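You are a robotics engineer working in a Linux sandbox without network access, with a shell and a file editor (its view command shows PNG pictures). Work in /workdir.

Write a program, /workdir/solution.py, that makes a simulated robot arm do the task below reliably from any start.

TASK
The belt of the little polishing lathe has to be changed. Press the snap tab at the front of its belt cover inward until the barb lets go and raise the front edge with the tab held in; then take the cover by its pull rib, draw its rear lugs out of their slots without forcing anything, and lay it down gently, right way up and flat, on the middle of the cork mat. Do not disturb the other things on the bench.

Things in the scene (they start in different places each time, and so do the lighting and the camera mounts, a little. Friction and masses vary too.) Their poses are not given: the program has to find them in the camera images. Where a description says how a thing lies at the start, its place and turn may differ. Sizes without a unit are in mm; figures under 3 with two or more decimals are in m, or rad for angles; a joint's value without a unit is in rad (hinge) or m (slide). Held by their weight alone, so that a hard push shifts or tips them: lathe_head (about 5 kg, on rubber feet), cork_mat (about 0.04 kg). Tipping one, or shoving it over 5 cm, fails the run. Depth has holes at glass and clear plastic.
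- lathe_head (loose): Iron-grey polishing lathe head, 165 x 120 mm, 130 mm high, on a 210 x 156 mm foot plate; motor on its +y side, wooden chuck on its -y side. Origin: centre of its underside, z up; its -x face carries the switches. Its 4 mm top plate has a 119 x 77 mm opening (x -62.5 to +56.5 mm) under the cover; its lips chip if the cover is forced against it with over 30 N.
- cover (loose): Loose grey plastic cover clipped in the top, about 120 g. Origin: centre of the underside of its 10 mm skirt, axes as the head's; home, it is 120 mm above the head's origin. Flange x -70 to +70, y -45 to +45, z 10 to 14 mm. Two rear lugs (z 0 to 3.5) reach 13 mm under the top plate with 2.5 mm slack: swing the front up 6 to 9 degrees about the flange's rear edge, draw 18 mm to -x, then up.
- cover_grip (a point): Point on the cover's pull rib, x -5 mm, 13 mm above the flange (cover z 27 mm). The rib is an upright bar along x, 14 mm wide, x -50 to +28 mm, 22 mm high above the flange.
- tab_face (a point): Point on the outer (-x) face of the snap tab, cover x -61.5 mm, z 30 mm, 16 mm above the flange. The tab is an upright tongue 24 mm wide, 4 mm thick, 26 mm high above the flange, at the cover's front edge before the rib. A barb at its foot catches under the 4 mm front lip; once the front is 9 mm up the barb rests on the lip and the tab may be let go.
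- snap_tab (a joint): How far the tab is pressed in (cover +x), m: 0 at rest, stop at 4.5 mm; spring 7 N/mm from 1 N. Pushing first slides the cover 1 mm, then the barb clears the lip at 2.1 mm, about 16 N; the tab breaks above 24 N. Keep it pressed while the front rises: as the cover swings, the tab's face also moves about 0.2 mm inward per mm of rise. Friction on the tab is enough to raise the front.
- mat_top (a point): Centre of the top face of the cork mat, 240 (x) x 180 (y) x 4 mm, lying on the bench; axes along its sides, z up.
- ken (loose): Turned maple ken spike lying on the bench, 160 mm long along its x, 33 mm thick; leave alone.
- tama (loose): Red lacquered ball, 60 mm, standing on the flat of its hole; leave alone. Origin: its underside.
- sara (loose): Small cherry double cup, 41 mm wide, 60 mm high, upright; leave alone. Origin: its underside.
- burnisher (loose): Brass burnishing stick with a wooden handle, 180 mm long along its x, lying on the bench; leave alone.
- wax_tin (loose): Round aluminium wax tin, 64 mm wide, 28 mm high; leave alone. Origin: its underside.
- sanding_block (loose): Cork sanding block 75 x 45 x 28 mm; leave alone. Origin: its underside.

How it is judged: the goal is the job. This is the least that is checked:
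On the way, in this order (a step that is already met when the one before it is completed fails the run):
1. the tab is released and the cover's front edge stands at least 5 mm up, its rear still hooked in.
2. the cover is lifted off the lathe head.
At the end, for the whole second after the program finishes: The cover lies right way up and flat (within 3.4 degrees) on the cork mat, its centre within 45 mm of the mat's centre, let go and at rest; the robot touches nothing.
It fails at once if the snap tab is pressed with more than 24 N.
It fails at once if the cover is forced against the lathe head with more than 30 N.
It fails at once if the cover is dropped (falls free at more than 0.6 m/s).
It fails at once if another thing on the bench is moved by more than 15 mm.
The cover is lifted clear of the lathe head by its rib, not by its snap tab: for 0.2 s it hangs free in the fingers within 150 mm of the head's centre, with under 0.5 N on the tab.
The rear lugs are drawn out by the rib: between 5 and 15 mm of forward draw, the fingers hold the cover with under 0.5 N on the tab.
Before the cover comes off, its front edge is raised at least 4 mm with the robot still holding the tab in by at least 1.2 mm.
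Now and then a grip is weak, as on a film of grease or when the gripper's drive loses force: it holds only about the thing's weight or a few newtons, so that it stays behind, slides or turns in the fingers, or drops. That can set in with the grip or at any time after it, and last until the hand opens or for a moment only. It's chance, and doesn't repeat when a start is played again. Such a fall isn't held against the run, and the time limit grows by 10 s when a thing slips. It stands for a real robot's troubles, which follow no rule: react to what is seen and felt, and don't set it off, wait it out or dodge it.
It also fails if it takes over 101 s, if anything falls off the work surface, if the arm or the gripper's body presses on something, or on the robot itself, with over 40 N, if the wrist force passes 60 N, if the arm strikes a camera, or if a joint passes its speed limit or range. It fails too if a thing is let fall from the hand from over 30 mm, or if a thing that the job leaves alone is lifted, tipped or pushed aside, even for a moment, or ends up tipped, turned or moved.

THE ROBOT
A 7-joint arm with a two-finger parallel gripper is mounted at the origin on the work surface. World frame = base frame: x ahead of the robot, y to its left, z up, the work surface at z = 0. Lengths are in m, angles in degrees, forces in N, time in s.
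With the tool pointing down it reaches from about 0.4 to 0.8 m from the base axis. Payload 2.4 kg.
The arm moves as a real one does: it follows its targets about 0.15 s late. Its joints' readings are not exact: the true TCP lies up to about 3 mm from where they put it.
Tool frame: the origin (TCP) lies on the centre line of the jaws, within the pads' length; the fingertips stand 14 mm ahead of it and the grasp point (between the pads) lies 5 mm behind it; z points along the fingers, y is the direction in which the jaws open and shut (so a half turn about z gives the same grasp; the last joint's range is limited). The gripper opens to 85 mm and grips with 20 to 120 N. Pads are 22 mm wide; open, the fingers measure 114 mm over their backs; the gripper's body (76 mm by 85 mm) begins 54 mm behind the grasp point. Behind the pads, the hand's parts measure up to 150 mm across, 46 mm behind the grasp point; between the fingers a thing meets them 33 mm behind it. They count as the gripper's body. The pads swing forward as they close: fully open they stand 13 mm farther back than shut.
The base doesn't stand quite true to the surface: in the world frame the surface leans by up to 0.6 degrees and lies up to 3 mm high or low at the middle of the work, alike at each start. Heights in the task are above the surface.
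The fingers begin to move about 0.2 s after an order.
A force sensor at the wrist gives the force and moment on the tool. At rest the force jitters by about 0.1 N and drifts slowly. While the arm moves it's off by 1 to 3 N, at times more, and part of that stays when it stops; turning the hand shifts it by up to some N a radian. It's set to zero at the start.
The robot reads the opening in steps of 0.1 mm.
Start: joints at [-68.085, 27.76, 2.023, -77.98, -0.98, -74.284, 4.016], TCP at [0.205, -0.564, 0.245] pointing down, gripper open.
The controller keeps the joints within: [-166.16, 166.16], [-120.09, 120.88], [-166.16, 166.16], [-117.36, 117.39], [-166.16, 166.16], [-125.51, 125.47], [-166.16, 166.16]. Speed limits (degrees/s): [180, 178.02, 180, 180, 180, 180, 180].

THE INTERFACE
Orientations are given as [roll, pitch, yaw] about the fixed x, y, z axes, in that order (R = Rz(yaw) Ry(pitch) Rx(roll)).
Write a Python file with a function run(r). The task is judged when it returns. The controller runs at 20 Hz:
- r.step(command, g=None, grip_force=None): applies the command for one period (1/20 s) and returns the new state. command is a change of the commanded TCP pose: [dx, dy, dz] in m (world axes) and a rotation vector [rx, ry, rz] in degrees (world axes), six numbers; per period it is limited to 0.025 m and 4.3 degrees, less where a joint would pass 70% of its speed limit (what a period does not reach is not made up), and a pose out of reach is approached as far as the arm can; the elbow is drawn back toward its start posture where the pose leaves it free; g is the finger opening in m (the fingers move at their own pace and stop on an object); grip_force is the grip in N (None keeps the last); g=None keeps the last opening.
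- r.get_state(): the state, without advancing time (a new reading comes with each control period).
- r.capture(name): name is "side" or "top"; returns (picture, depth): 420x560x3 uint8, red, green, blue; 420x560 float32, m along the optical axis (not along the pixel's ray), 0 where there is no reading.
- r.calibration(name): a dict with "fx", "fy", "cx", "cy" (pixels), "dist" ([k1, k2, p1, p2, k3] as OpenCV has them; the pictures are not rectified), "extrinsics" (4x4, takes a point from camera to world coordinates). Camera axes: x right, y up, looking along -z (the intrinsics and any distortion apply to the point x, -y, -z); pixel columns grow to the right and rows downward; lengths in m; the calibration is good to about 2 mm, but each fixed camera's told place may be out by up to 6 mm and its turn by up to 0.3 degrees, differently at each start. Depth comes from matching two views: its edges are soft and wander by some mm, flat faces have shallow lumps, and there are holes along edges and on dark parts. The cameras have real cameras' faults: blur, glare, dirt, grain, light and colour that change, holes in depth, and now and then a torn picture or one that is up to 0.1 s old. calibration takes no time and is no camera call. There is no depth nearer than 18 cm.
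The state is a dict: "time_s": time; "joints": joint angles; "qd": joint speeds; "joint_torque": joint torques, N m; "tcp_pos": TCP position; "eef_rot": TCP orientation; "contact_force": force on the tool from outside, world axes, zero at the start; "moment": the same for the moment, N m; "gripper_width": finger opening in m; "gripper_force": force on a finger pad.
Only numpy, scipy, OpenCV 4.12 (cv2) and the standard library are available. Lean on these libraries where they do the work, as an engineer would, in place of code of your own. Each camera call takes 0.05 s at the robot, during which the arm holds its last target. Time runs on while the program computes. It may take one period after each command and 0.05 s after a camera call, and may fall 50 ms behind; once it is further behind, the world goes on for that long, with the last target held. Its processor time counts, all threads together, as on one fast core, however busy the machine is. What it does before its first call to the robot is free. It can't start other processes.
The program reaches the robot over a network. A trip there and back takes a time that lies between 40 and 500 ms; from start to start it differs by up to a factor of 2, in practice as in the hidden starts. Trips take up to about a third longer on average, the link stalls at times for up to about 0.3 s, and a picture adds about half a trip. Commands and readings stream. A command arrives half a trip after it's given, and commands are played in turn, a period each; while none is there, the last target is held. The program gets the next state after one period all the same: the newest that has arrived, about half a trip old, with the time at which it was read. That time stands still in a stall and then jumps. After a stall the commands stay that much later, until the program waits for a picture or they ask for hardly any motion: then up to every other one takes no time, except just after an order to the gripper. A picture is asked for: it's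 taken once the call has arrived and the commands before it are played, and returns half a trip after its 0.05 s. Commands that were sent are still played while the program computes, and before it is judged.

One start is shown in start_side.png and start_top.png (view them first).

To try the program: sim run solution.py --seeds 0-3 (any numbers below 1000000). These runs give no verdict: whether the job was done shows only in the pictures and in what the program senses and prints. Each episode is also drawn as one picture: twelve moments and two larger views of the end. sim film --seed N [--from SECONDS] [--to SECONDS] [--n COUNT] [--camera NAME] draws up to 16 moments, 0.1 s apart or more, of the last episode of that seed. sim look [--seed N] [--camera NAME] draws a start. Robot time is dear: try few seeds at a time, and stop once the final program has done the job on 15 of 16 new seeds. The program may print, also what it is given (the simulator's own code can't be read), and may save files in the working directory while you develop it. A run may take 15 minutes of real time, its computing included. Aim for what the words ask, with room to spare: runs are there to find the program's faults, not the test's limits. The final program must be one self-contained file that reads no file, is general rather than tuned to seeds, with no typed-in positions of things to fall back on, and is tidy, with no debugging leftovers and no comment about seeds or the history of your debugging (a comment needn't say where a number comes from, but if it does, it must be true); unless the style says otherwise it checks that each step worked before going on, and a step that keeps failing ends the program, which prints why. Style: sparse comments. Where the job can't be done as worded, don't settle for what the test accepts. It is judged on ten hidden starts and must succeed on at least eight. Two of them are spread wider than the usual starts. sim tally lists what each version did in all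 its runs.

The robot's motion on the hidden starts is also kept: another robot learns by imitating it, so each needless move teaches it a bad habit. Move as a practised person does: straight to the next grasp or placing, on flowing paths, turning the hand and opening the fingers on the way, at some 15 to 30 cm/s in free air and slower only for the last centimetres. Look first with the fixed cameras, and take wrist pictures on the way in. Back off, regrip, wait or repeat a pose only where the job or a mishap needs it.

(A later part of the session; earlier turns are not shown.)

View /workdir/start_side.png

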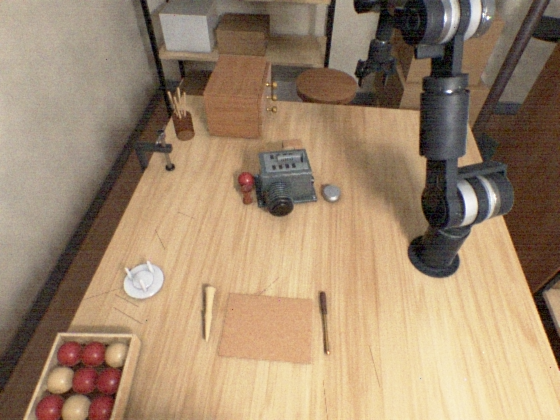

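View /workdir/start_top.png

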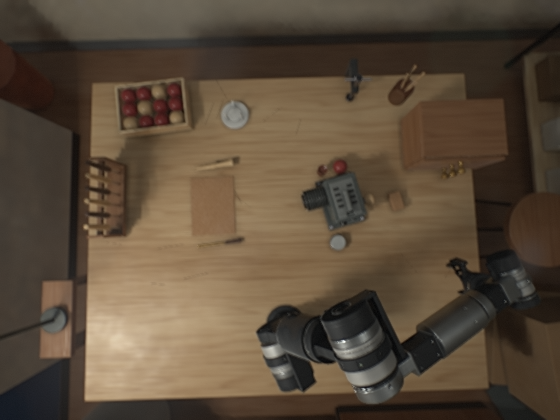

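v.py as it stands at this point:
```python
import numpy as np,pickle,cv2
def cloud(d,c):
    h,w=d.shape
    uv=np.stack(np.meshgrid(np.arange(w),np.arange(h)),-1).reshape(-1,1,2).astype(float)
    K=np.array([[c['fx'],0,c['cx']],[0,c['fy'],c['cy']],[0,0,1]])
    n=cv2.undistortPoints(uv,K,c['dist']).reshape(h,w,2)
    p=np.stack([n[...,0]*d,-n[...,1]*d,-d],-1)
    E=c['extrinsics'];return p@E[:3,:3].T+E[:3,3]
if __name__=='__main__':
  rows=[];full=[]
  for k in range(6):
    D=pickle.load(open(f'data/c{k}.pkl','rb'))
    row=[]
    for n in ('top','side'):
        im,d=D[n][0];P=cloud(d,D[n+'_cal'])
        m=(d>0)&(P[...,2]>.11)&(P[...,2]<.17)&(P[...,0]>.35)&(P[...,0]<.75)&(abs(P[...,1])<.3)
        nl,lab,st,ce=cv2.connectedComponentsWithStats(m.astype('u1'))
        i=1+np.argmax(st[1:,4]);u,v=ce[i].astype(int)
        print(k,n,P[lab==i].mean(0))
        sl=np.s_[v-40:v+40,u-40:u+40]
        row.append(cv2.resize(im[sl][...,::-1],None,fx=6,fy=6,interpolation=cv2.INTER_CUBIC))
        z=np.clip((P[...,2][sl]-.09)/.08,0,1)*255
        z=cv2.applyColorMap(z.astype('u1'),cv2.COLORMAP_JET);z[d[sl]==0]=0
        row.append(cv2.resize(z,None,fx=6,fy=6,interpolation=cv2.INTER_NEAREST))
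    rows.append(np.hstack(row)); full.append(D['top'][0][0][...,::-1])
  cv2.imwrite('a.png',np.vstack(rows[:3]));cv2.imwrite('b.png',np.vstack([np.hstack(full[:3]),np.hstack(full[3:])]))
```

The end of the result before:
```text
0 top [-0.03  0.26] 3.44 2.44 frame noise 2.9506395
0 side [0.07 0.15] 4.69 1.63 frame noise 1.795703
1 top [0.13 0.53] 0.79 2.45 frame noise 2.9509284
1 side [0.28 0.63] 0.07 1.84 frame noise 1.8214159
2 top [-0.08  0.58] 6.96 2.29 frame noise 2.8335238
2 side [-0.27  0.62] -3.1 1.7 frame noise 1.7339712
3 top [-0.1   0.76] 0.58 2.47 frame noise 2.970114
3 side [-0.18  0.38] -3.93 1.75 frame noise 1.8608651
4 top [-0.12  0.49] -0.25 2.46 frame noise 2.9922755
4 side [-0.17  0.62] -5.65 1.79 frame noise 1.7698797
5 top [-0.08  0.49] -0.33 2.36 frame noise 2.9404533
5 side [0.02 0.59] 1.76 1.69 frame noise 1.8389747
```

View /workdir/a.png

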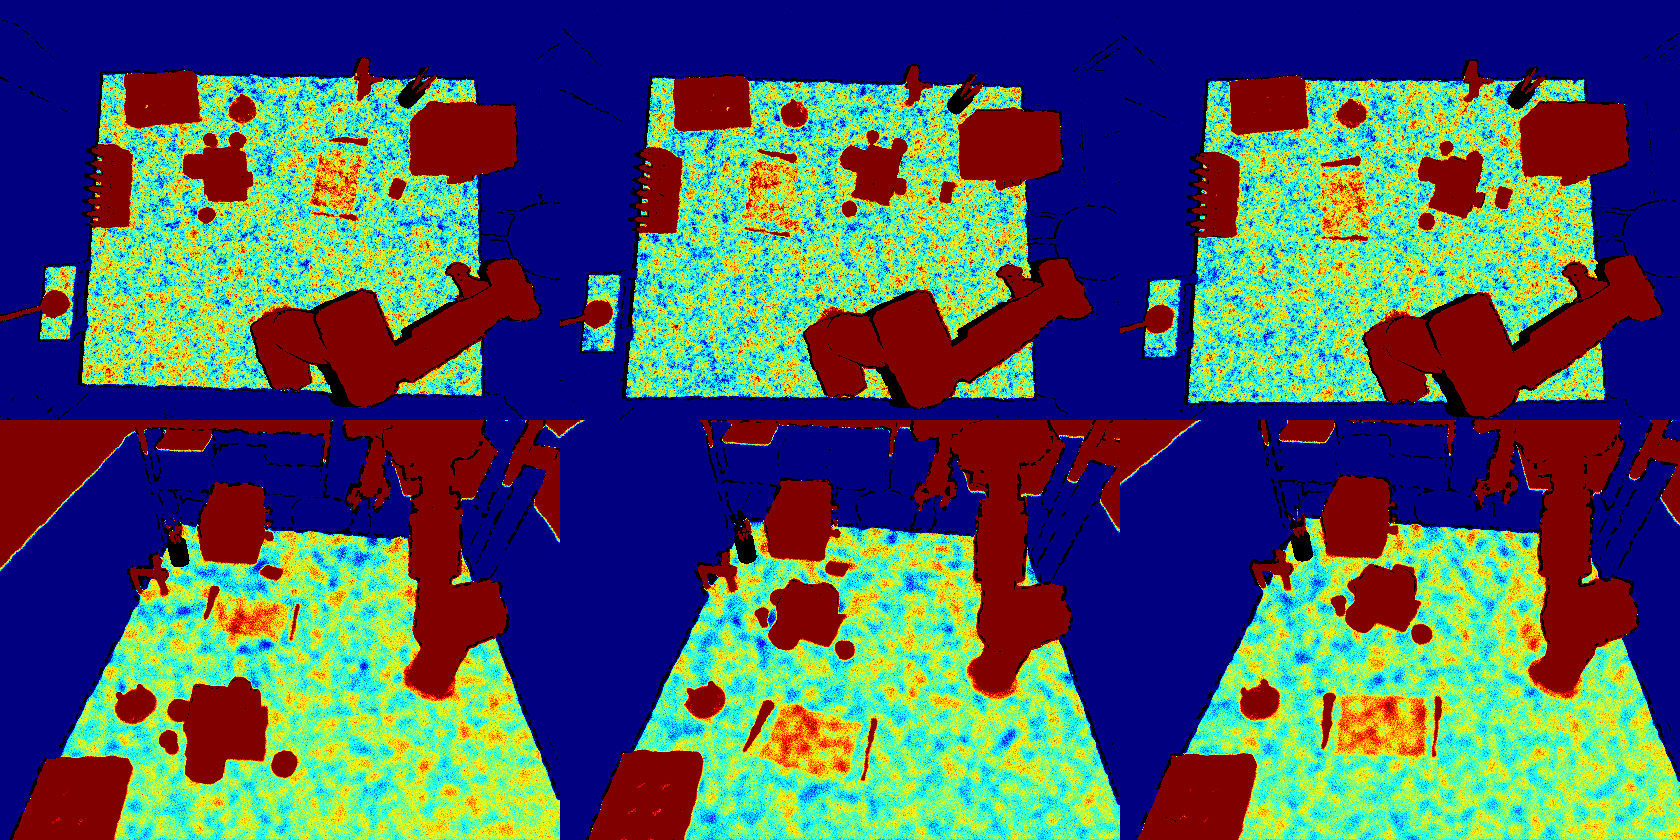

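```bash
cd /workdir; cat > v3.py <<'E'
from v import *
np.set_printoptions(precision=2,suppress=True)
def proj(P,c):
    E=c['extrinsics'];q=(P-E[:3,3])@E[:3,:3];q=q*[1,-1,-1]
    K=np.array([[c['fx'],0,c['cx']],[0,c['fy'],c['cy']],[0,0,1]])
    return cv2.projectPoints(q.reshape(-1,3),np.zeros(3),np.zeros(3),K,c['dist'])[0].reshape(*P.shape[:-1],2).astype('f4')
rows=[];rows2=[]
for k in range(6):
    D=pickle.load(open(f'data/c{k}.pkl','rb'))
    row=[];row2=[]
    for n in ('top','side'):
        cal=D[n+'_cal']
        ds=np.array([x[1] for x in D[n]]);ds[ds==0]=np.nan
        d=np.nan_to_num(np.nanmedian(ds,0));im=np.mean([x[0] for x in D[n][:2]],0).astype('u1')[...,::-1]
        P=cloud(d,cal)
        m=(d>0)&(abs(P[...,2])<.02)&(P[...,0]>.15)&(P[...,0]<.85)&(abs(P[...,1])<.5)
        Q=P[m];A=np.c_[Q[:,0],Q[:,1],np.ones(len(Q))];w=np.ones(len(Q),bool)
        for i in range(5):
            c=np.linalg.lstsq(A[w],Q[w,2],rcond=None)[0];res=Q[:,2]-A@c;w=abs(res)<2.5*res[w].std()
        h=P[...,2]-(c[0]*P[...,0]+c[1]*P[...,1]+c[2])
        m=(d>0)&(h>.12)&(h<.17)&(P[...,0]>.35)&(P[...,0]<.75)&(abs(P[...,1])<.35)
        nl,lab,st,ce=cv2.connectedComponentsWithStats(m.astype('u1'))
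        i=1+np.argmax(st[1:,4]);
        if n=='top':
            (cx,cy),(a,b),ang=cv2.minAreaRect(P[lab==i][:,:2].astype('f4'));ang=np.radians((ang+45)%90-45)
        print(k,n,np.median(h[lab==i]),cx,cy,np.degrees(ang))
        X,Y=np.meshgrid(np.arange(-110,110,.5)/1e3,np.arange(80,-80,-.5)/1e3)
        x=cx+X*np.cos(ang)-Y*np.sin(ang);y=cy+X*np.sin(ang)+Y*np.cos(ang)
        o=cv2.remap(im,proj(np.stack([x,y,c[0]*x+c[1]*y+c[2]+.134],-1),cal),None,cv2.INTER_CUBIC)
        o=np.clip(o*(130/o[100:220,100:340].mean()),0,255).astype('u1')
        o[160,:]=(0,255,0);o[:,220]=(0,255,0);row.append(o)
        x,y=np.meshgrid(np.arange(.3,.85,.0025),np.arange(.5,-.5,-.0025))
        row2.append(cv2.remap(im,proj(np.stack([x,y,c[0]*x+c[1]*y+c[2]+.004],-1),cal),None,cv2.INTER_CUBIC))
    rows.append(np.hstack(row));rows2.append(np.vstack(row2))
cv2.imwrite('a.png',np.hstack([np.vstack(rows[:3]),np.vstack(rows[3:])]));cv2.imwrite('b.png',np.hstack(rows2))
E
python v3.py 2>/dev/null
```

View /workdir/a.png

View /workdir/b.png

```text
0 top 0.13316954750363846 0.5883601307868958 0.2381708323955536 3.2745392322540283
0 side 0.1333185535363732 0.5883601307868958 0.2381708323955536 3.2745392322540283
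1 top 0.13418262259363478 0.6192862391471863 -0.16039571166038513 -10.990943908691406
1 side 0.13256761717730747 0.6192862391471863 -0.16039571166038513 -10.990943908691406
2 top 0.13294387475805314 0.5610249638557434 -0.23100650310516357 -14.838066101074219
2 side 0.1333034724531576 0.5610249638557434 -0.23100650310516357 -14.838066101074219
3 top 0.13270182093148147 0.5498186349868774 0.29496580362319946 17.08449935913086
3 side 0.1333325639994708 0.5498186349868774 0.29496580362319946 17.08449935913086
4 top 0.13307809649357055 0.6022084355354309 -0.10615815967321396 -14.074508666992188
4 side 0.1331053831733069 0.6022084355354309 -0.10615815967321396 -14.074508666992188
5 top 0.13296404201775874 0.4936777353286743 0.272737979888916 -7.2678070068359375
5 side 0.13344314947640692 0.4936777353286743 0.272737979888916 -7.2678070068359375
```

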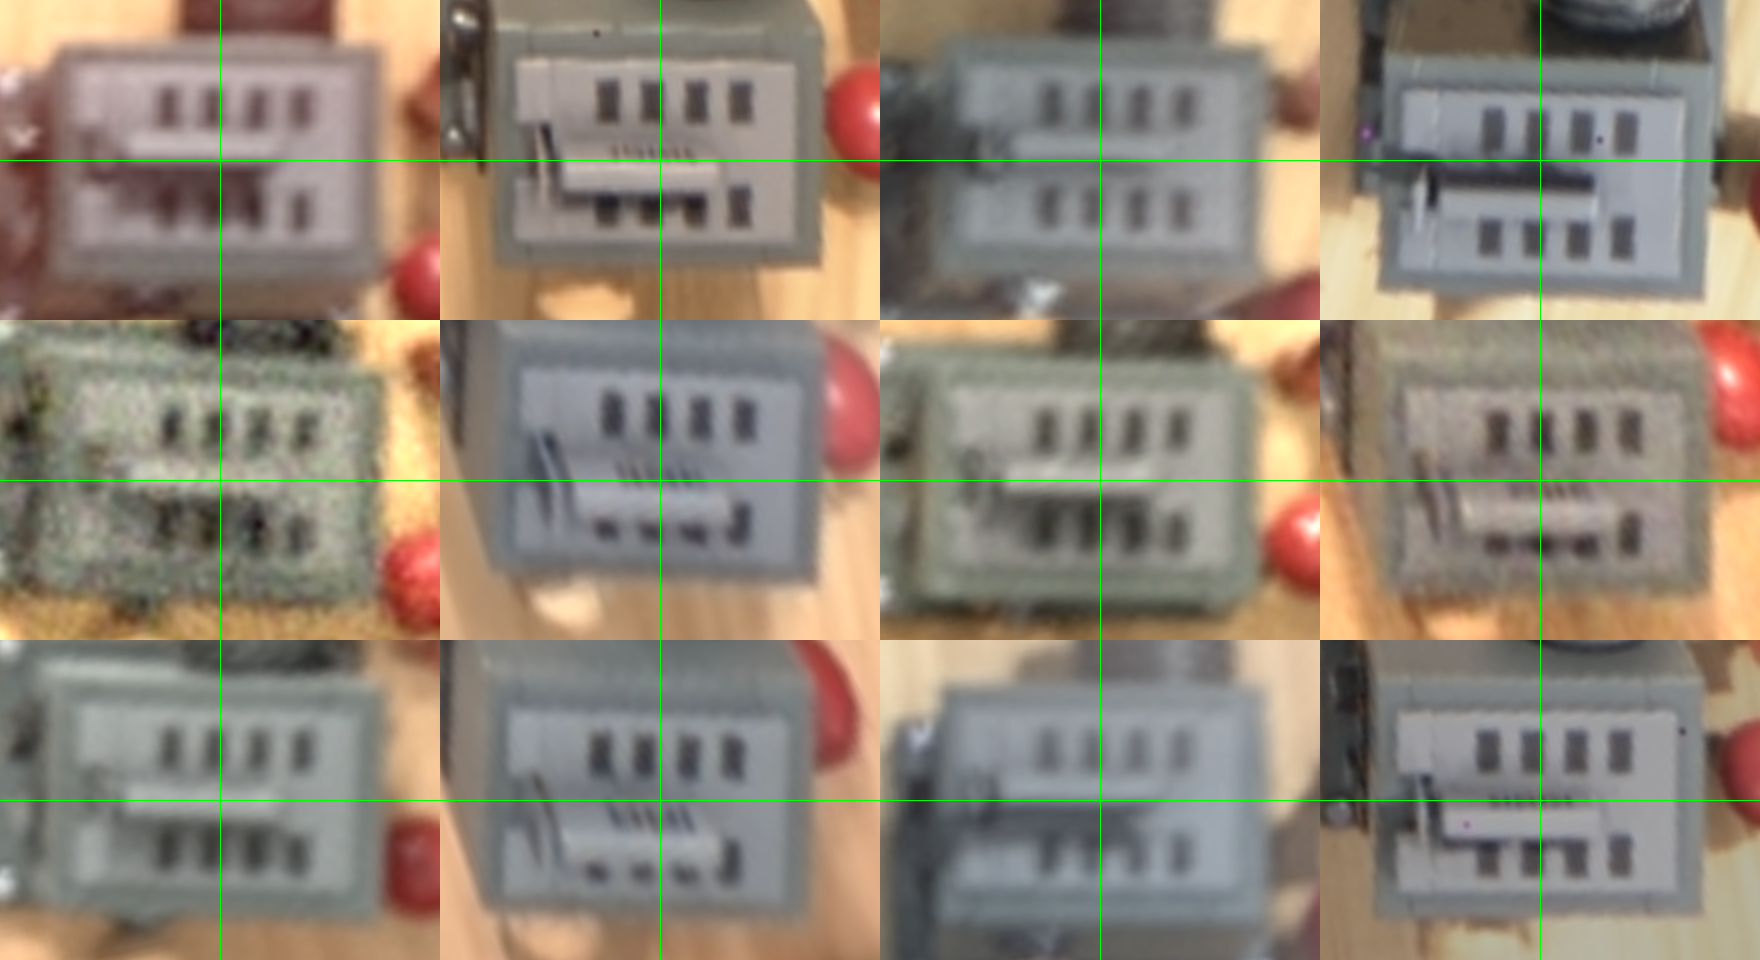

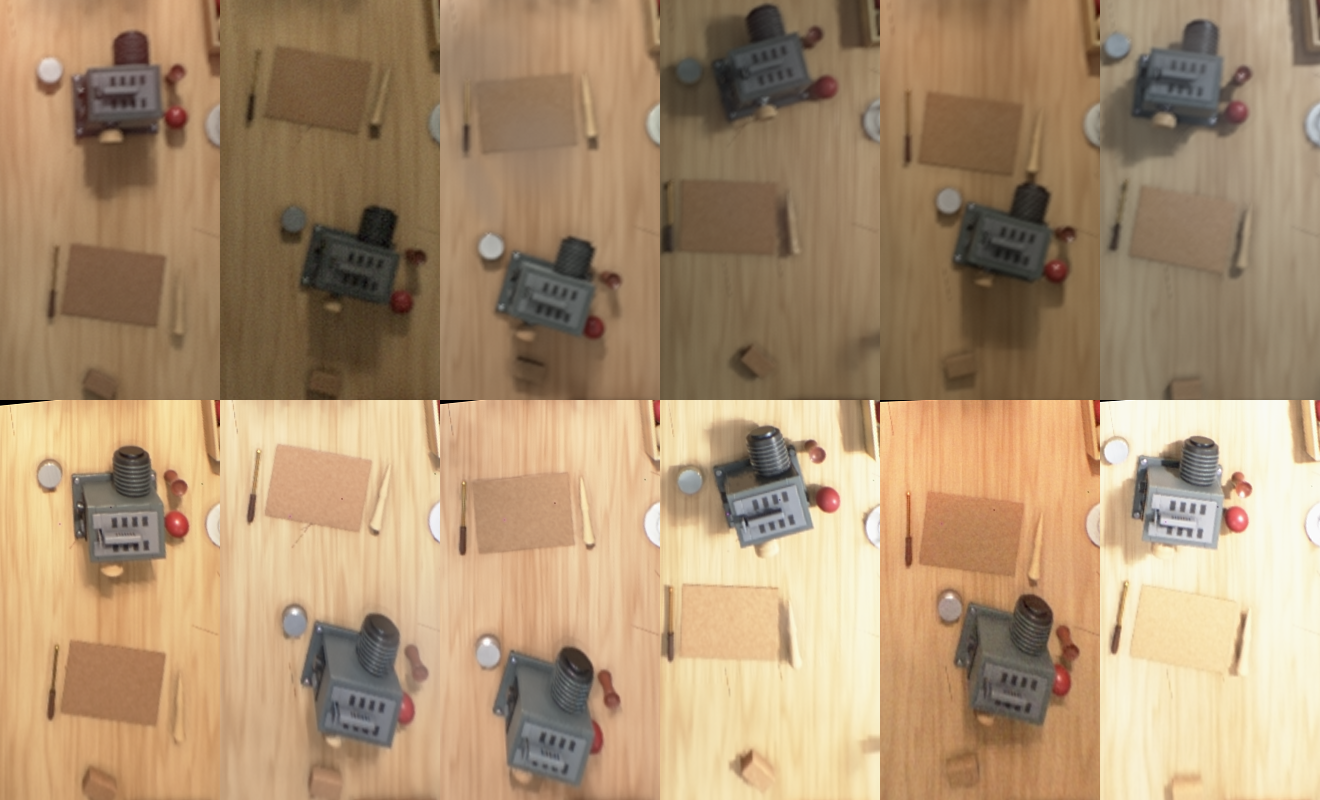

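```bash
cd /workdir; cat > p_see.py <<'E'
"""Unclip the belt cover of the polishing lathe and lay it on the cork mat."""
from collections import namedtuple

import cv2
import numpy as np
from scipy import ndimage
from scipy.spatial.transform import Rotation

cv2.setNumThreads(1)

MM = 1e-3
UP = np.array([0.0, 0.0, 1.0])

# Cover frame.
HOME_HEIGHT = 120 * MM
FLANGE_TOP = 14 * MM
RIB_HEIGHT = 22 * MM
RIB_X = (-50 * MM, 28 * MM)
TAB_X = -61.5 * MM
VENTS = [(x * MM, y * MM) for x in (-24, -2, 20, 42) for y in (-26.5, 26.5)]
VENT_HALF = (5.5 * MM, 10.5 * MM)

MAT_HALF = (120 * MM, 90 * MM)
MAT_THICKNESS = 4 * MM

# Bird's-eye grid over the arm's reach.
CELL = 4 * MM
GRID_X = np.arange(0.15, 0.92, CELL)
GRID_Y = np.arange(-0.62, 0.62, CELL)


class Failure(Exception):
    pass


class Pose(namedtuple("Pose", "p rot")):
    def at(self, local):
        return self.p + self.rot.apply(local)

    def local(self, world):
        return self.rot.inv().apply(world - self.p)

    def axis(self, i):
        return self.rot.as_matrix()[:, i]

    def shifted(self, by):
        return Pose(self.p + by, self.rot)

    def turned(self, rot, about):
        return Pose(about + rot.apply(self.p - about), rot * self.rot)


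def frame(x_hint, normal):
    z = normal / np.linalg.norm(normal)
    y = np.cross(z, x_hint)
    y /= np.linalg.norm(y)
    return Rotation.from_matrix(np.column_stack([np.cross(y, z), y, z]))


def fit_plane(points):
    """Coefficients of z = a x + b y + c, ignoring outliers."""
    rows = np.column_stack([points[:, :2], np.ones(len(points))])
    keep = np.ones(len(points), bool)
    for _ in range(5):
        plane = np.linalg.lstsq(rows[keep], points[keep, 2], rcond=None)[0]
        error = np.abs(points[:, 2] - rows @ plane)
        keep = error <= 3.5 * np.median(error)
    return plane


def plane_z(plane, points):
    return points[..., 0] * plane[0] + points[..., 1] * plane[1] + plane[2]


def plane_normal(plane):
    normal = np.array([-plane[0], -plane[1], 1.0])
    return normal / np.linalg.norm(normal)


# ---------------------------------------------------------------- seeing

class Camera:
    def __init__(self, r, name):
        cal = r.calibration(name)
        self.r, self.name = r, name
        self.matrix = np.array([[cal["fx"], 0, cal["cx"]], [0, cal["fy"], cal["cy"]], [0, 0, 1]])
        self.dist = np.asarray(cal["dist"], float)
        extrinsics = np.asarray(cal["extrinsics"], float)
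        self.axes, self.origin = extrinsics[:3, :3] * [1, -1, -1], extrinsics[:3, 3].copy()
        u, v = cv2.initInverseRectificationMap(self.matrix, self.dist, None, np.eye(3), (560, 420), cv2.CV_32FC1)
        self.rays = np.dstack([u, v, np.ones_like(u)]) @ self.axes.T.astype(np.float32)
        self.bench = None

    def look(self, count=1):
        shots = [self.r.capture(self.name) for _ in range(count)]
        self.grey = np.mean([cv2.cvtColor(rgb, cv2.COLOR_RGB2GRAY) for rgb, _ in shots], 0, dtype=np.float32)
        depths = np.array([depth for _, depth in shots])
        self.depth = depths.sum(0) / np.maximum((depths > 0).sum(0), 1).astype(np.float32)
        valid = (self.depth > 0) & (np.ptp(depths, axis=0) < 0.03)
        points = self.rays[valid] * self.depth[valid, None] + self.origin
        x, y, z = points.T
        self.points = points[(x > GRID_X[0]) & (x < GRID_X[-1]) & (y > GRID_Y[0]) & (y < GRID_Y[-1])
                             & (z > -0.03) & (z < 0.3)]
        if self.bench is None:
            self.bench = fit_plane(self.points[self.points[:, 2] < 0.02][::7])

    def pixels(self, points):
        flat = (points.reshape(-1, 3) - self.origin) @ self.axes
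        uv = cv2.projectPoints(flat, np.zeros(3), np.zeros(3), self.matrix, self.dist)[0]
        return uv.reshape(*points.shape[:-1], 2).astype(np.float32)

    def height_map(self):
        """Height over the bench per grid cell, and where it was really seen."""
        shape = len(GRID_X), len(GRID_Y)
        cells = np.rint((self.points[:, :2] - [GRID_X[0], GRID_Y[0]]) / CELL).astype(int)
        heights = np.full(shape, -1.0)
        np.maximum.at(heights, tuple(cells.T), self.points[:, 2] - plane_z(self.bench, self.points))
        gap, nearest = ndimage.distance_transform_edt(heights == -1, return_indices=True)
        return heights[tuple(nearest)].astype(np.float32), gap < 2


def rib_candidates(cam):
    """Centre and direction of every ridge that has about the size of the rib."""
    heights, seen = cam.height_map()
    heights = cv2.medianBlur(heights, 3)
    ridges = cv2.morphologyEx(heights, cv2.MORPH_TOPHAT, cv2.getStructuringElement(cv2.MORPH_ELLIPSE, (11, 11)))
    count, labels, stats, _ = cv2.connectedComponentsWithStats(((ridges > 11 * MM) & seen).astype(np.uint8))
    for k in np.flatnonzero((stats[:, cv2.CC_STAT_AREA] > 25) & (stats[:, cv2.CC_STAT_AREA] < 260)):
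        i, j = np.nonzero(labels == k)
        xy = np.column_stack([GRID_X[i], GRID_Y[j]])
        spread, axes = np.linalg.eigh(np.cov(xy.T))
        width, length = np.sqrt(12 * spread)
        if 0.05 < length < 0.13 and width < 0.04:
            centre = np.append(xy.mean(0), np.median(heights[i, j]))
            centre[2] += plane_z(cam.bench, centre)
            yield centre, np.append(axes[:, 1], 0)


def flange_plane(cam, centre, along):
    offset = cam.points - centre
    x, y = np.abs(offset @ along), np.abs(offset @ np.cross(UP, along))
    near = (x < 48 * MM) & (y > 15 * MM) & (y < 37 * MM) & (np.abs(offset[:, 2] + RIB_HEIGHT) < 0.04)
    return fit_plane(cam.points[near]) if near.sum() > 60 else None


def match_vents(cam, guess, search=15):
    """Slide and turn a cover pose in its own plane until the vents line up; returns (score, pose)."""
    pitch, half_x, half_y = 1.5 * MM, 42, 28
    x, y = np.meshgrid(np.arange(-half_x - search, half_x + search + 1) * pitch,
                       np.arange(-half_y - search, half_y + search + 1) * pitch)
    local = np.dstack([x, y, np.full_like(x, FLANGE_TOP)])
    coarse = guess.at(local.reshape(-1, 3)).reshape(local.shape)
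    patch = cv2.remap(cam.grey, cam.pixels(coarse), None, cv2.INTER_CUBIC, borderMode=cv2.BORDER_REPLICATE)
    patch = cv2.GaussianBlur(np.log(np.maximum(patch, 0) + 8), None, 1.0)
    patch = cv2.morphologyEx(patch, cv2.MORPH_BLACKHAT, np.ones((1, 15), np.uint8))

    x, y = x[search:-search, search:-search], y[search:-search, search:-search]
    template = np.zeros(x.shape, np.float32)
    for vx, vy in VENTS:
        template += (np.clip((VENT_HALF[0] - np.abs(x - vx)) / pitch + 0.5, 0, 1)
                     * np.clip((VENT_HALF[1] - np.abs(y - vy)) / pitch + 0.5, 0, 1))
    eye = guess.local(cam.origin)
    for height in np.linspace(0, RIB_HEIGHT, 4):
        sx, sy = x + height * eye[0] / eye[2], y + height * eye[1] / eye[2]
        template[(sx > RIB_X[0]) & (sx < RIB_X[1]) & (np.abs(sy) < 7 * MM)] = 0
    template = cv2.GaussianBlur(template, None, 1.6)

    corner = cv2.minMaxLoc(cv2.matchTemplate(patch, template, cv2.TM_CCOEFF_NORMED))[3]
    warp = np.float32([[1, 0, corner[0]], [0, 1, corner[1]]])
    try:
        score, warp = cv2.findTransformECC(template, patch, warp, cv2.MOTION_EUCLIDEAN,
                                           (cv2.TERM_CRITERIA_COUNT | cv2.TERM_CRITERIA_EPS, 30, 1e-4), None, 1)
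    except cv2.error:
        return 0.0, guess
    shift = (warp @ [half_x, half_y, 1] - [half_x + search, half_y + search]) * pitch
    turn = Rotation.from_rotvec(UP * np.arctan2(warp[1, 0], warp[0, 0]))
    return score, Pose(guess.at([*shift, 0]), guess.rot * turn)


def find_cover(cam, at_home=False):
    """Pose of the upright cover in this camera's own world frame, or None."""
    found = []
    for centre, along in rib_candidates(cam):
        plane = flange_plane(cam, centre, along)
        if plane is None or abs(centre[2] - plane_z(plane, centre) - RIB_HEIGHT) > 12 * MM:
            continue
        if at_home:
            plane = cam.bench + [0, 0, HOME_HEIGHT + FLANGE_TOP]
            if abs(centre[2] - plane_z(plane, centre) - RIB_HEIGHT) > 12 * MM:
                continue
        foot = np.append(centre[:2], plane_z(plane, centre))
        for sign in (1, -1):
            rot = frame(sign * along, plane_normal(plane))
            found.append(match_vents(cam, Pose(foot - rot.apply([np.mean([TAB_X, RIB_X[1]]), 0, FLANGE_TOP]), rot), 8))
    if not found:
        return None
    cam.dbg=sorted(round(f[0],2) for f in found)
    score, pose = match_vents(cam, max(found, key=lambda f: f[0])[1], 4)
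    cam.dbg.append(score)
    return pose if score > 0.55 else None


def find_mat(cams):
    """Centre of the mat: the rectangle that stands a mat's thickness above its surroundings."""
    evidence = 0
    for cam in cams:
        heights, seen = cam.height_map()
        clear = seen & ~ndimage.binary_dilation(cv2.medianBlur(heights, 3) > 12 * MM, iterations=2)
        level = np.clip(heights - np.median(heights[clear]), -MAT_THICKNESS, 2 * MAT_THICKNESS) / MAT_THICKNESS
        evidence = evidence + np.where(clear, level, 0).astype(np.float32) / len(cams)
    evidence = cv2.pyrDown(evidence)
    x, y = np.mgrid[-22:23, -22:23] * 2 * CELL
    best = (-np.inf, None)
    for yaw in np.radians(np.arange(0, 180, 6)):
        outside = np.maximum(np.abs(x * np.cos(yaw) + y * np.sin(yaw)) - MAT_HALF[0],
                             np.abs(y * np.cos(yaw) - x * np.sin(yaw)) - MAT_HALF[1])
        inner, ring = outside < 0, (outside >= 0) & (outside < 25 * MM)
        _, score, _, (j, i) = cv2.minMaxLoc(cv2.filter2D(evidence, -1, inner / inner.sum() - ring / ring.sum()))
        if score > best[0]:
            best = score, np.array([GRID_X[2 * i], GRID_Y[2 * j], 0])
    print('mat',best[0])
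    return best[1] if best[0] > 0.45 else None
E
cat > t_see.py <<'E'
import pickle,time,sys,glob
from p_see import *
np.set_printoptions(precision=1,suppress=True)
class R:
    def __init__(s,D,o):s.D=D;s.i=o
    def calibration(s,n):return s.D[n+'_cal']
    def capture(s,n):s.i+=1;return s.D[n][s.i%len(s.D[n])]
for k in range(6):
  D=pickle.load(open(f'data/c{k}.pkl','rb'))
  for o in (0,2):
    t=time.process_time();r=R(D,o);cams=[Camera(r,n) for n in('top','side')];t1=time.process_time()
    for c in cams:
        c.look(1)
        for h in (True,False)[:2-o//2]:
            p=find_cover(c,h);print(k,c.name,h,None if p is None else (p.p*1e3,p.rot.as_euler('xyz',degrees=True)),getattr(c,'dbg',0))
    t2=time.process_time()
    print(find_mat(cams)*1e3,t1-t,t2-t1,time.process_time()-t2)
E
python t_see.py
```

```text
0 top True (array([586.2, 238.2, 124.6]), array([ 0.2, -0. ,  2.3])) [0.31, 0.94, 0.9362861896558797]
0 top False (array([586.1, 238.3, 125. ]), array([1.2, 0.3, 2.5])) [0.17, 0.2, 0.28, 0.3, 0.31, 0.94, 0.9354789634002824]
0 side True (array([586. , 241. , 125.4]), array([ 0.1, -0.1,  2.8])) [0.39, 0.94, 0.9433158676743814]
0 side False (array([585.7, 241.6, 126.2]), array([0.6, 0.4, 2.8])) [0.17, 0.31, 0.39, 0.94, 0.9443438606505217]
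mat 0.7329301238059998
[ 542. -204.    0.] 0.07956149199999996 0.1634103269999999 0.04054378700000005
0 top True (array([586.2, 238. , 124.7]), array([0.3, 0. , 2.4])) [0.3, 0.94, 0.9343529740683372]
0 side True (array([586. , 241. , 125.4]), array([ 0.2, -0. ,  2.8])) [0.39, 0.94, 0.942746888438206]
mat 0.7682288885116577
[ 590. -212.    0.] 0.07469514600000005 0.0637911739999999 0.039712996
1 top True (array([ 618. , -159.2,  119.4]), array([  0.5,  -0. , -14.5])) [0.39, 0.88, 0.8815470048980532]
1 top False (array([ 618. , -159.3,  119.9]), array([  0.1,  -0.3, -14.6])) [0.25, 0.36, 0.39, 0.88, 0.8811312115679618]
1 side True (array([ 619.6, -153.9,  118.9]), array([  0.7,  -0.1, -13.6])) [0.41, 0.92, 0.9268711236553511]
1 side False (array([ 619.1, -153.1,  121.5]), array([ -3.9,  -2.1, -14.3])) [0.21, 0.22, 0.29, 0.3, 0.34, 0.34, 0.37, 0.4, 0.4, 0.84, 0.8318838925326169]
mat 0.6648915410041809
[550. 284.   0.] 0.07659677799999987 0.174239421 0.040808607
1 top True (array([ 617.8, -159.3,  119.6]), array([  0.5,  -0. , -14.2])) [0.35, 0.89, 0.8888524770246496]
1 side True (array([ 619.6, -154. ,  118.8]), array([  0.7,  -0.1, -13.7])) [0.42, 0.92, 0.9271666809635758]
mat 0.7690833210945129
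[550. 284.   0.] 0.0710206120000001 0.07033365199999997 0.039469984999999985
2 top True (array([ 559.1, -230.8,  124.8]), array([  0.5,   0.2, -17.2])) [0.41, 0.95, 0.9460259112898791]
2 top False (array([ 558.9, -231. ,  125. ]), array([ -0.5,   0.5, -17.4])) [0.28, 0.31, 0.32, 0.35, 0.41, 0.95, 0.9456316907503324]
2 side True (array([ 553.8, -232.8,  114.4]), array([  0.5,   0.4, -16.3])) [0.45, 0.96, 0.958947273948185]
2 side False (array([ 553.5, -232.1,  115.4]), array([ -0.7,   0.5, -16.7])) [0.0, 0.12, 0.16, 0.3, 0.36, 0.4, 0.44, 0.95, 0.9508525196347759]
mat 0.705632746219635
[510. 220.   0.] 0.07770740999999992 0.1723059790000001 0.04033487599999974
2 top True (array([ 559.1, -230.8,  124.8]), array([  0.5,   0.2, -17.2])) [0.41, 0.94, 0.943591169800042]
2 side True (array([ 553.8, -233. ,  114.3]), array([  0.5,   0.4, -16.2])) [0.45, 0.96, 0.9570186117829218]
mat 0.6666354537010193
[510. 220.   0.] 0.07156658300000007 0.0678071779999998 0.040994878000000234
3 top True (array([548.5, 296.5, 124.8]), array([ 0.8, -0.1, 15.5])) [0.46, 0.95, 0.9565668328622553]
3 top False (array([548.5, 296.7, 124.2]), array([ 0.7,  0.4, 15.5])) [0.0, 0.11, 0.16, 0.19, 0.2, 0.31, 0.46, 0.95, 0.9569437306453827]
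3 side True (array([553.1, 283.6, 118. ]), array([ 0.4,  0.1, 15.6])) [0.39, 0.92, 0.9148215410757979]
3 side False (array([552.9, 283.4, 118. ]), array([-0.4,  0.8, 15.5])) [0.39, 0.92, 0.913956388933178]
mat 0.6829457879066467
[478. -52.   0.] 0.0821999739999999 0.13723979900000005 0.04023044599999981
3 top True (array([548.5, 296.5, 124.5]), array([ 0.8, -0.1, 15.5])) [0.43, 0.98, 0.9600878337422212]
3 side True (array([553. , 283.7, 118. ]), array([ 0.4,  0.1, 15.6])) [0.39, 0.92, 0.9145217883952375]
mat 0.7168325185775757
[478. -52.   0.] 0.07169071299999974 0.06868179900000015 0.03981301600000009
4 top True (array([ 598.7, -105.8,  118.8]), array([  0.4,   0.2, -14.9])) [0.39, 0.93, 0.9261137698616725]
4 top False (array([ 598.6, -106.2,  118.8]), array([ -1.8,   0.3, -15.3])) [0.0, 0.22, 0.27, 0.3, 0.39, 0.93, 0.9255454937605153]
4 side True (array([ 604.4, -107.7,  113.3]), array([  0.6,   0.3, -14.3])) [0.41, 0.92, 0.9197409053236353]
4 side False (array([ 603.7, -107.9,  114.9]), array([ -4.1,   0.5, -15.6])) [0.0, 0.31, 0.4, 0.86, 0.8628694397186397]
mat 0.7258316278457642
[526. 164.   0.] 0.07012317099999965 0.13564570700000012 0.040494547000000214
4 top True (array([ 598.7, -105.6,  118.9]), array([  0.4,   0.2, -15. ])) [0.38, 0.92, 0.9252570469790803]
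4 side True (array([ 604.5, -108.2,  113.2]), array([  0.6,   0.3, -14.2])) [0.38, 0.89, 0.8998475009324443]
mat 0.6755980849266052
[526. 164.   0.] 0.07277216399999986 0.06818273799999996 0.04178399900000018
5 top True (array([491.5, 271.1, 122.2]), array([ 0.5,  0.1, -7.5])) [0.23, 0.89, 0.8860292976610011]
5 top False (array([491.5, 271.1, 121.9]), array([ 0.2,  0.3, -7.6])) [0.0, 0.2, 0.22, 0.23, 0.31, 0.89, 0.8865476819196298]
5 side True (array([491.7, 271.1, 124.5]), array([ 0.6,  0. , -7.1])) [0.4, 0.91, 0.9098051116862618]
5 side False (array([491.1, 270.6, 125.4]), array([-2.8,  1.5, -7.7])) [0.39, 0.89, 0.8958602362869872]
mat 0.7380339503288269
[502. -68.   0.] 0.07331413399999986 0.14340943600000022 0.0424021889999997
5 top True (array([491.5, 271.2, 122.1]), array([ 0.5,  0.2, -7.5])) [0.0, 0.89, 0.888020784174388]
5 side True (array([491.6, 271.2, 124.6]), array([ 0.6,  0.1, -7.1])) [0.41, 0.91, 0.9078823672372826]
mat 0.7492018342018127
[510. -76.   0.] 0.07463594600000034 0.07612971799999979 0.04192112899999989
```

```bash
cd /workdir; python - <<'E'
s=open('p_see.py').read()
i=s.index('def find_mat')
s=s[:i]+'''def find_mat(cams):
    """Centre of the mat: the rectangle that is both raised and darker than the bench around it."""
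    x, y = np.meshgrid(GRID_X[::2], GRID_Y[::2], indexing="ij")
    raised, darker = np.zeros((2, *x.shape), np.float32)
    for cam in cams:
        heights, seen = cam.height_map()
        clear = (seen & ~ndimage.binary_dilation(cv2.blur(heights, (3, 3)) > 10 * MM, iterations=2))
        level = np.clip(heights - np.median(heights[clear]), -MAT_THICKNESS, 2 * MAT_THICKNESS) / MAT_THICKNESS
        raised += cv2.pyrDown(np.where(clear, level, 0).astype(np.float32)) / len(cams)
        ground = np.dstack([x, y, plane_z(cam.bench, np.dstack([x, y]))])
        tone = cv2.remap(cam.grey, cam.pixels(ground), None, cv2.INTER_LINEAR).astype(np.uint8)
        shade = np.log((cv2.medianBlur(tone, 61) + 5.0) / (tone + 5.0))
        darker += np.clip(shade / 0.15, -1, 1) * clear[::2, ::2] / len(cams)

    u, v = np.mgrid[-22:23, -22:23] * 2 * CELL
    best = (-np.inf, None)
    for yaw in np.radians(np.arange(0, 180, 6)):
        outside = np.maximum(np.abs(u * np.cos(yaw) + v * np.sin(yaw)) - MAT_HALF[0],
                             np.abs(v * np.cos(yaw) - u * np.sin(yaw)) - MAT_HALF[1])
        inner, ring = outside < 0, (outside >= 0) & (outside < 25 * MM)
        kernel = inner / inner.sum() - ring / ring.sum()
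        score = cv2.filter2D(raised, -1, kernel) + np.minimum(cv2.filter2D(darker, -1, kernel), 1)
        cell = np.unravel_index(score.argmax(), score.shape)
        if score[cell] > best[0]:
            best = score[cell], np.array([x[cell], y[cell], 0])
    print('mat',best[0])
    find_mat.dbg=np.hstack([raised,darker])
    return best[1] if best[0] > 0.7 else None
'''
open('p_see.py','w').write(s)
E
cat > t_mat.py <<'E'
exec(open('t_see.py').read().split('for k in')[0])
ims=[]
for k in range(6):
  D=pickle.load(open(f'data/c{k}.pkl','rb'))
  for o in range(4):
    r=R(D,o);cams=[Camera(r,n) for n in('top','side')]
    for c in cams:c.look(1)
    t=time.process_time();print(k,find_mat(cams)*1e3,time.process_time()-t)
  ims.append(find_mat.dbg)
a=np.clip(np.hstack([np.vstack(ims[:3]),np.vstack(ims[3:])])*100+100,0,255).astype('u1')
a=cv2.cvtColor(cv2.resize(a,None,fx=2,fy=2),cv2.COLOR_GRAY2BGR)
h,seen=cams[0].height_map()
hm=cv2.applyColorMap((np.clip(h/.3,0,1)*255).astype('u1'),cv2.COLORMAP_JET);hm[~seen]=0
hm=cv2.resize(hm,(1240,772));cv2.imwrite('a.png',np.vstack([a[:,:1240],hm]))
for y in(-.6,-.55,-.5,-.45,-.4,.45,.5,.55):
    j=np.argmin(abs(GRID_Y-y));print(y,(h*seen)[25::10,j]*1e3)
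print(GRID_X[25::10]*1e3)
E
python t_mat.py
```

View /workdir/a.png

```text
mat 1.5456315
0 [ 582. -212.    0.] 0.07350614599999994
mat 1.5878556
0 [ 582. -212.    0.] 0.07051501100000013
mat 1.573124
0 [ 582. -212.    0.] 0.06962959000000013
mat 1.5972533
0 [ 582. -212.    0.] 0.070853952
mat 1.5801423
1 [550. 276.   0.] 0.07029914100000001
mat 1.748735
1 [542. 276.   0.] 0.0716581730000001
mat 1.726824
1 [550. 276.   0.] 0.07056041200000007
mat 1.5984824
1 [542. 276.   0.] 0.06992950099999984
mat 1.4466636
2 [510. 220.   0.] 0.07333580500000014
mat 1.3546757
2 [510. 220.   0.] 0.07623538800000018
mat 1.3933764
2 [510. 220.   0.] 0.07083307100000003
mat 1.4070604
2 [510. 220.   0.] 0.07278011399999995
mat 1.2655833
3 [486. -52.   0.] 0.07166636299999984
mat 1.1488659
3 [486. -52.   0.] 0.07093032200000016
mat 1.1802598
3 [486. -52.   0.] 0.07136794200000018
mat 1.1897177
3 [486. -52.   0.] 0.07085747200000014
mat 1.6867864
4 [526. 164.   0.] 0.06948527999999987
mat 1.6180542
4 [526. 164.   0.] 0.070393551
mat 1.6481886
4 [526. 164.   0.] 0.0711420519999999
mat 1.6646571
4 [526. 164.   0.] 0.0704227709999996
mat 0.9661395
5 [502. -76.   0.] 0.06978843000000001
mat 0.9570615
5 [502. -76.   0.] 0.07051695200000019
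mat 1.0045006
5 [502. -76.   0.] 0.06927384000000014
mat 0.97113526
5 [502. -76.   0.] 0.07232534300000015
-0.6 [  6.4   2.8  -2.1   2.5  -1.2  -1.    0.9   4.8   0.4 181.3 201.6 204.8
 206.  198.9 196.9   0.    0. ]
-0.55 [  1.3   2.1  -1.   -1.4   5.1   0.3  -7.7   0.6   3.4 189.8 202.2 196.3
 202.7 204.7 200.2 156.5   5.8]
-0.5 [ 3.1  5.   0.8 -3.7 -6.2  6.  10.5  9.6  0.8  2.7 -0.5 -2.7 -3.3 -3.
 -2.4 -1.1  3.9]
-0.45 [-2.5 -9.7 -3.5 -1.   0.  -2.8 27.  32.8 -0.5  2.9 -3.5 -0.6  3.1 -2.
 -0.6 -1.5  0.7]
-0.4 [-0.6  2.9  0.8 -1.3  1.5  4.5  1.8  1.7 -8.3  3.5  3.9 -0.8 -7.  -1.3
  1.   2.3 -5.5]
0.45 [ 1.5  4.6  9.6  4.3 -3.4 -5.9 -2.9 17.6 12.1  4.3 -2.2 -1.   8.9 -1.3
 64.8 53.4 31. ]
0.5 [ 0.3  0.5 -4.3  0.8  7.2  1.2  4.4  4.2  0.4  0.7  1.7 -0.6 -0.4  0.6
 22.3 54.6 67.4]
0.55 [-3.7  0.1 -4.4  0.1  9.  -3.3 -2.1 -3.7  2.2 -3.5 -2.6  5.4 -9.9 -3.6
 59.6 63.8 66.7]
[250. 290. 330. 370. 410. 450. 490. 530. 570. 610. 650. 690. 730. 770.
 810. 850. 890.]
```

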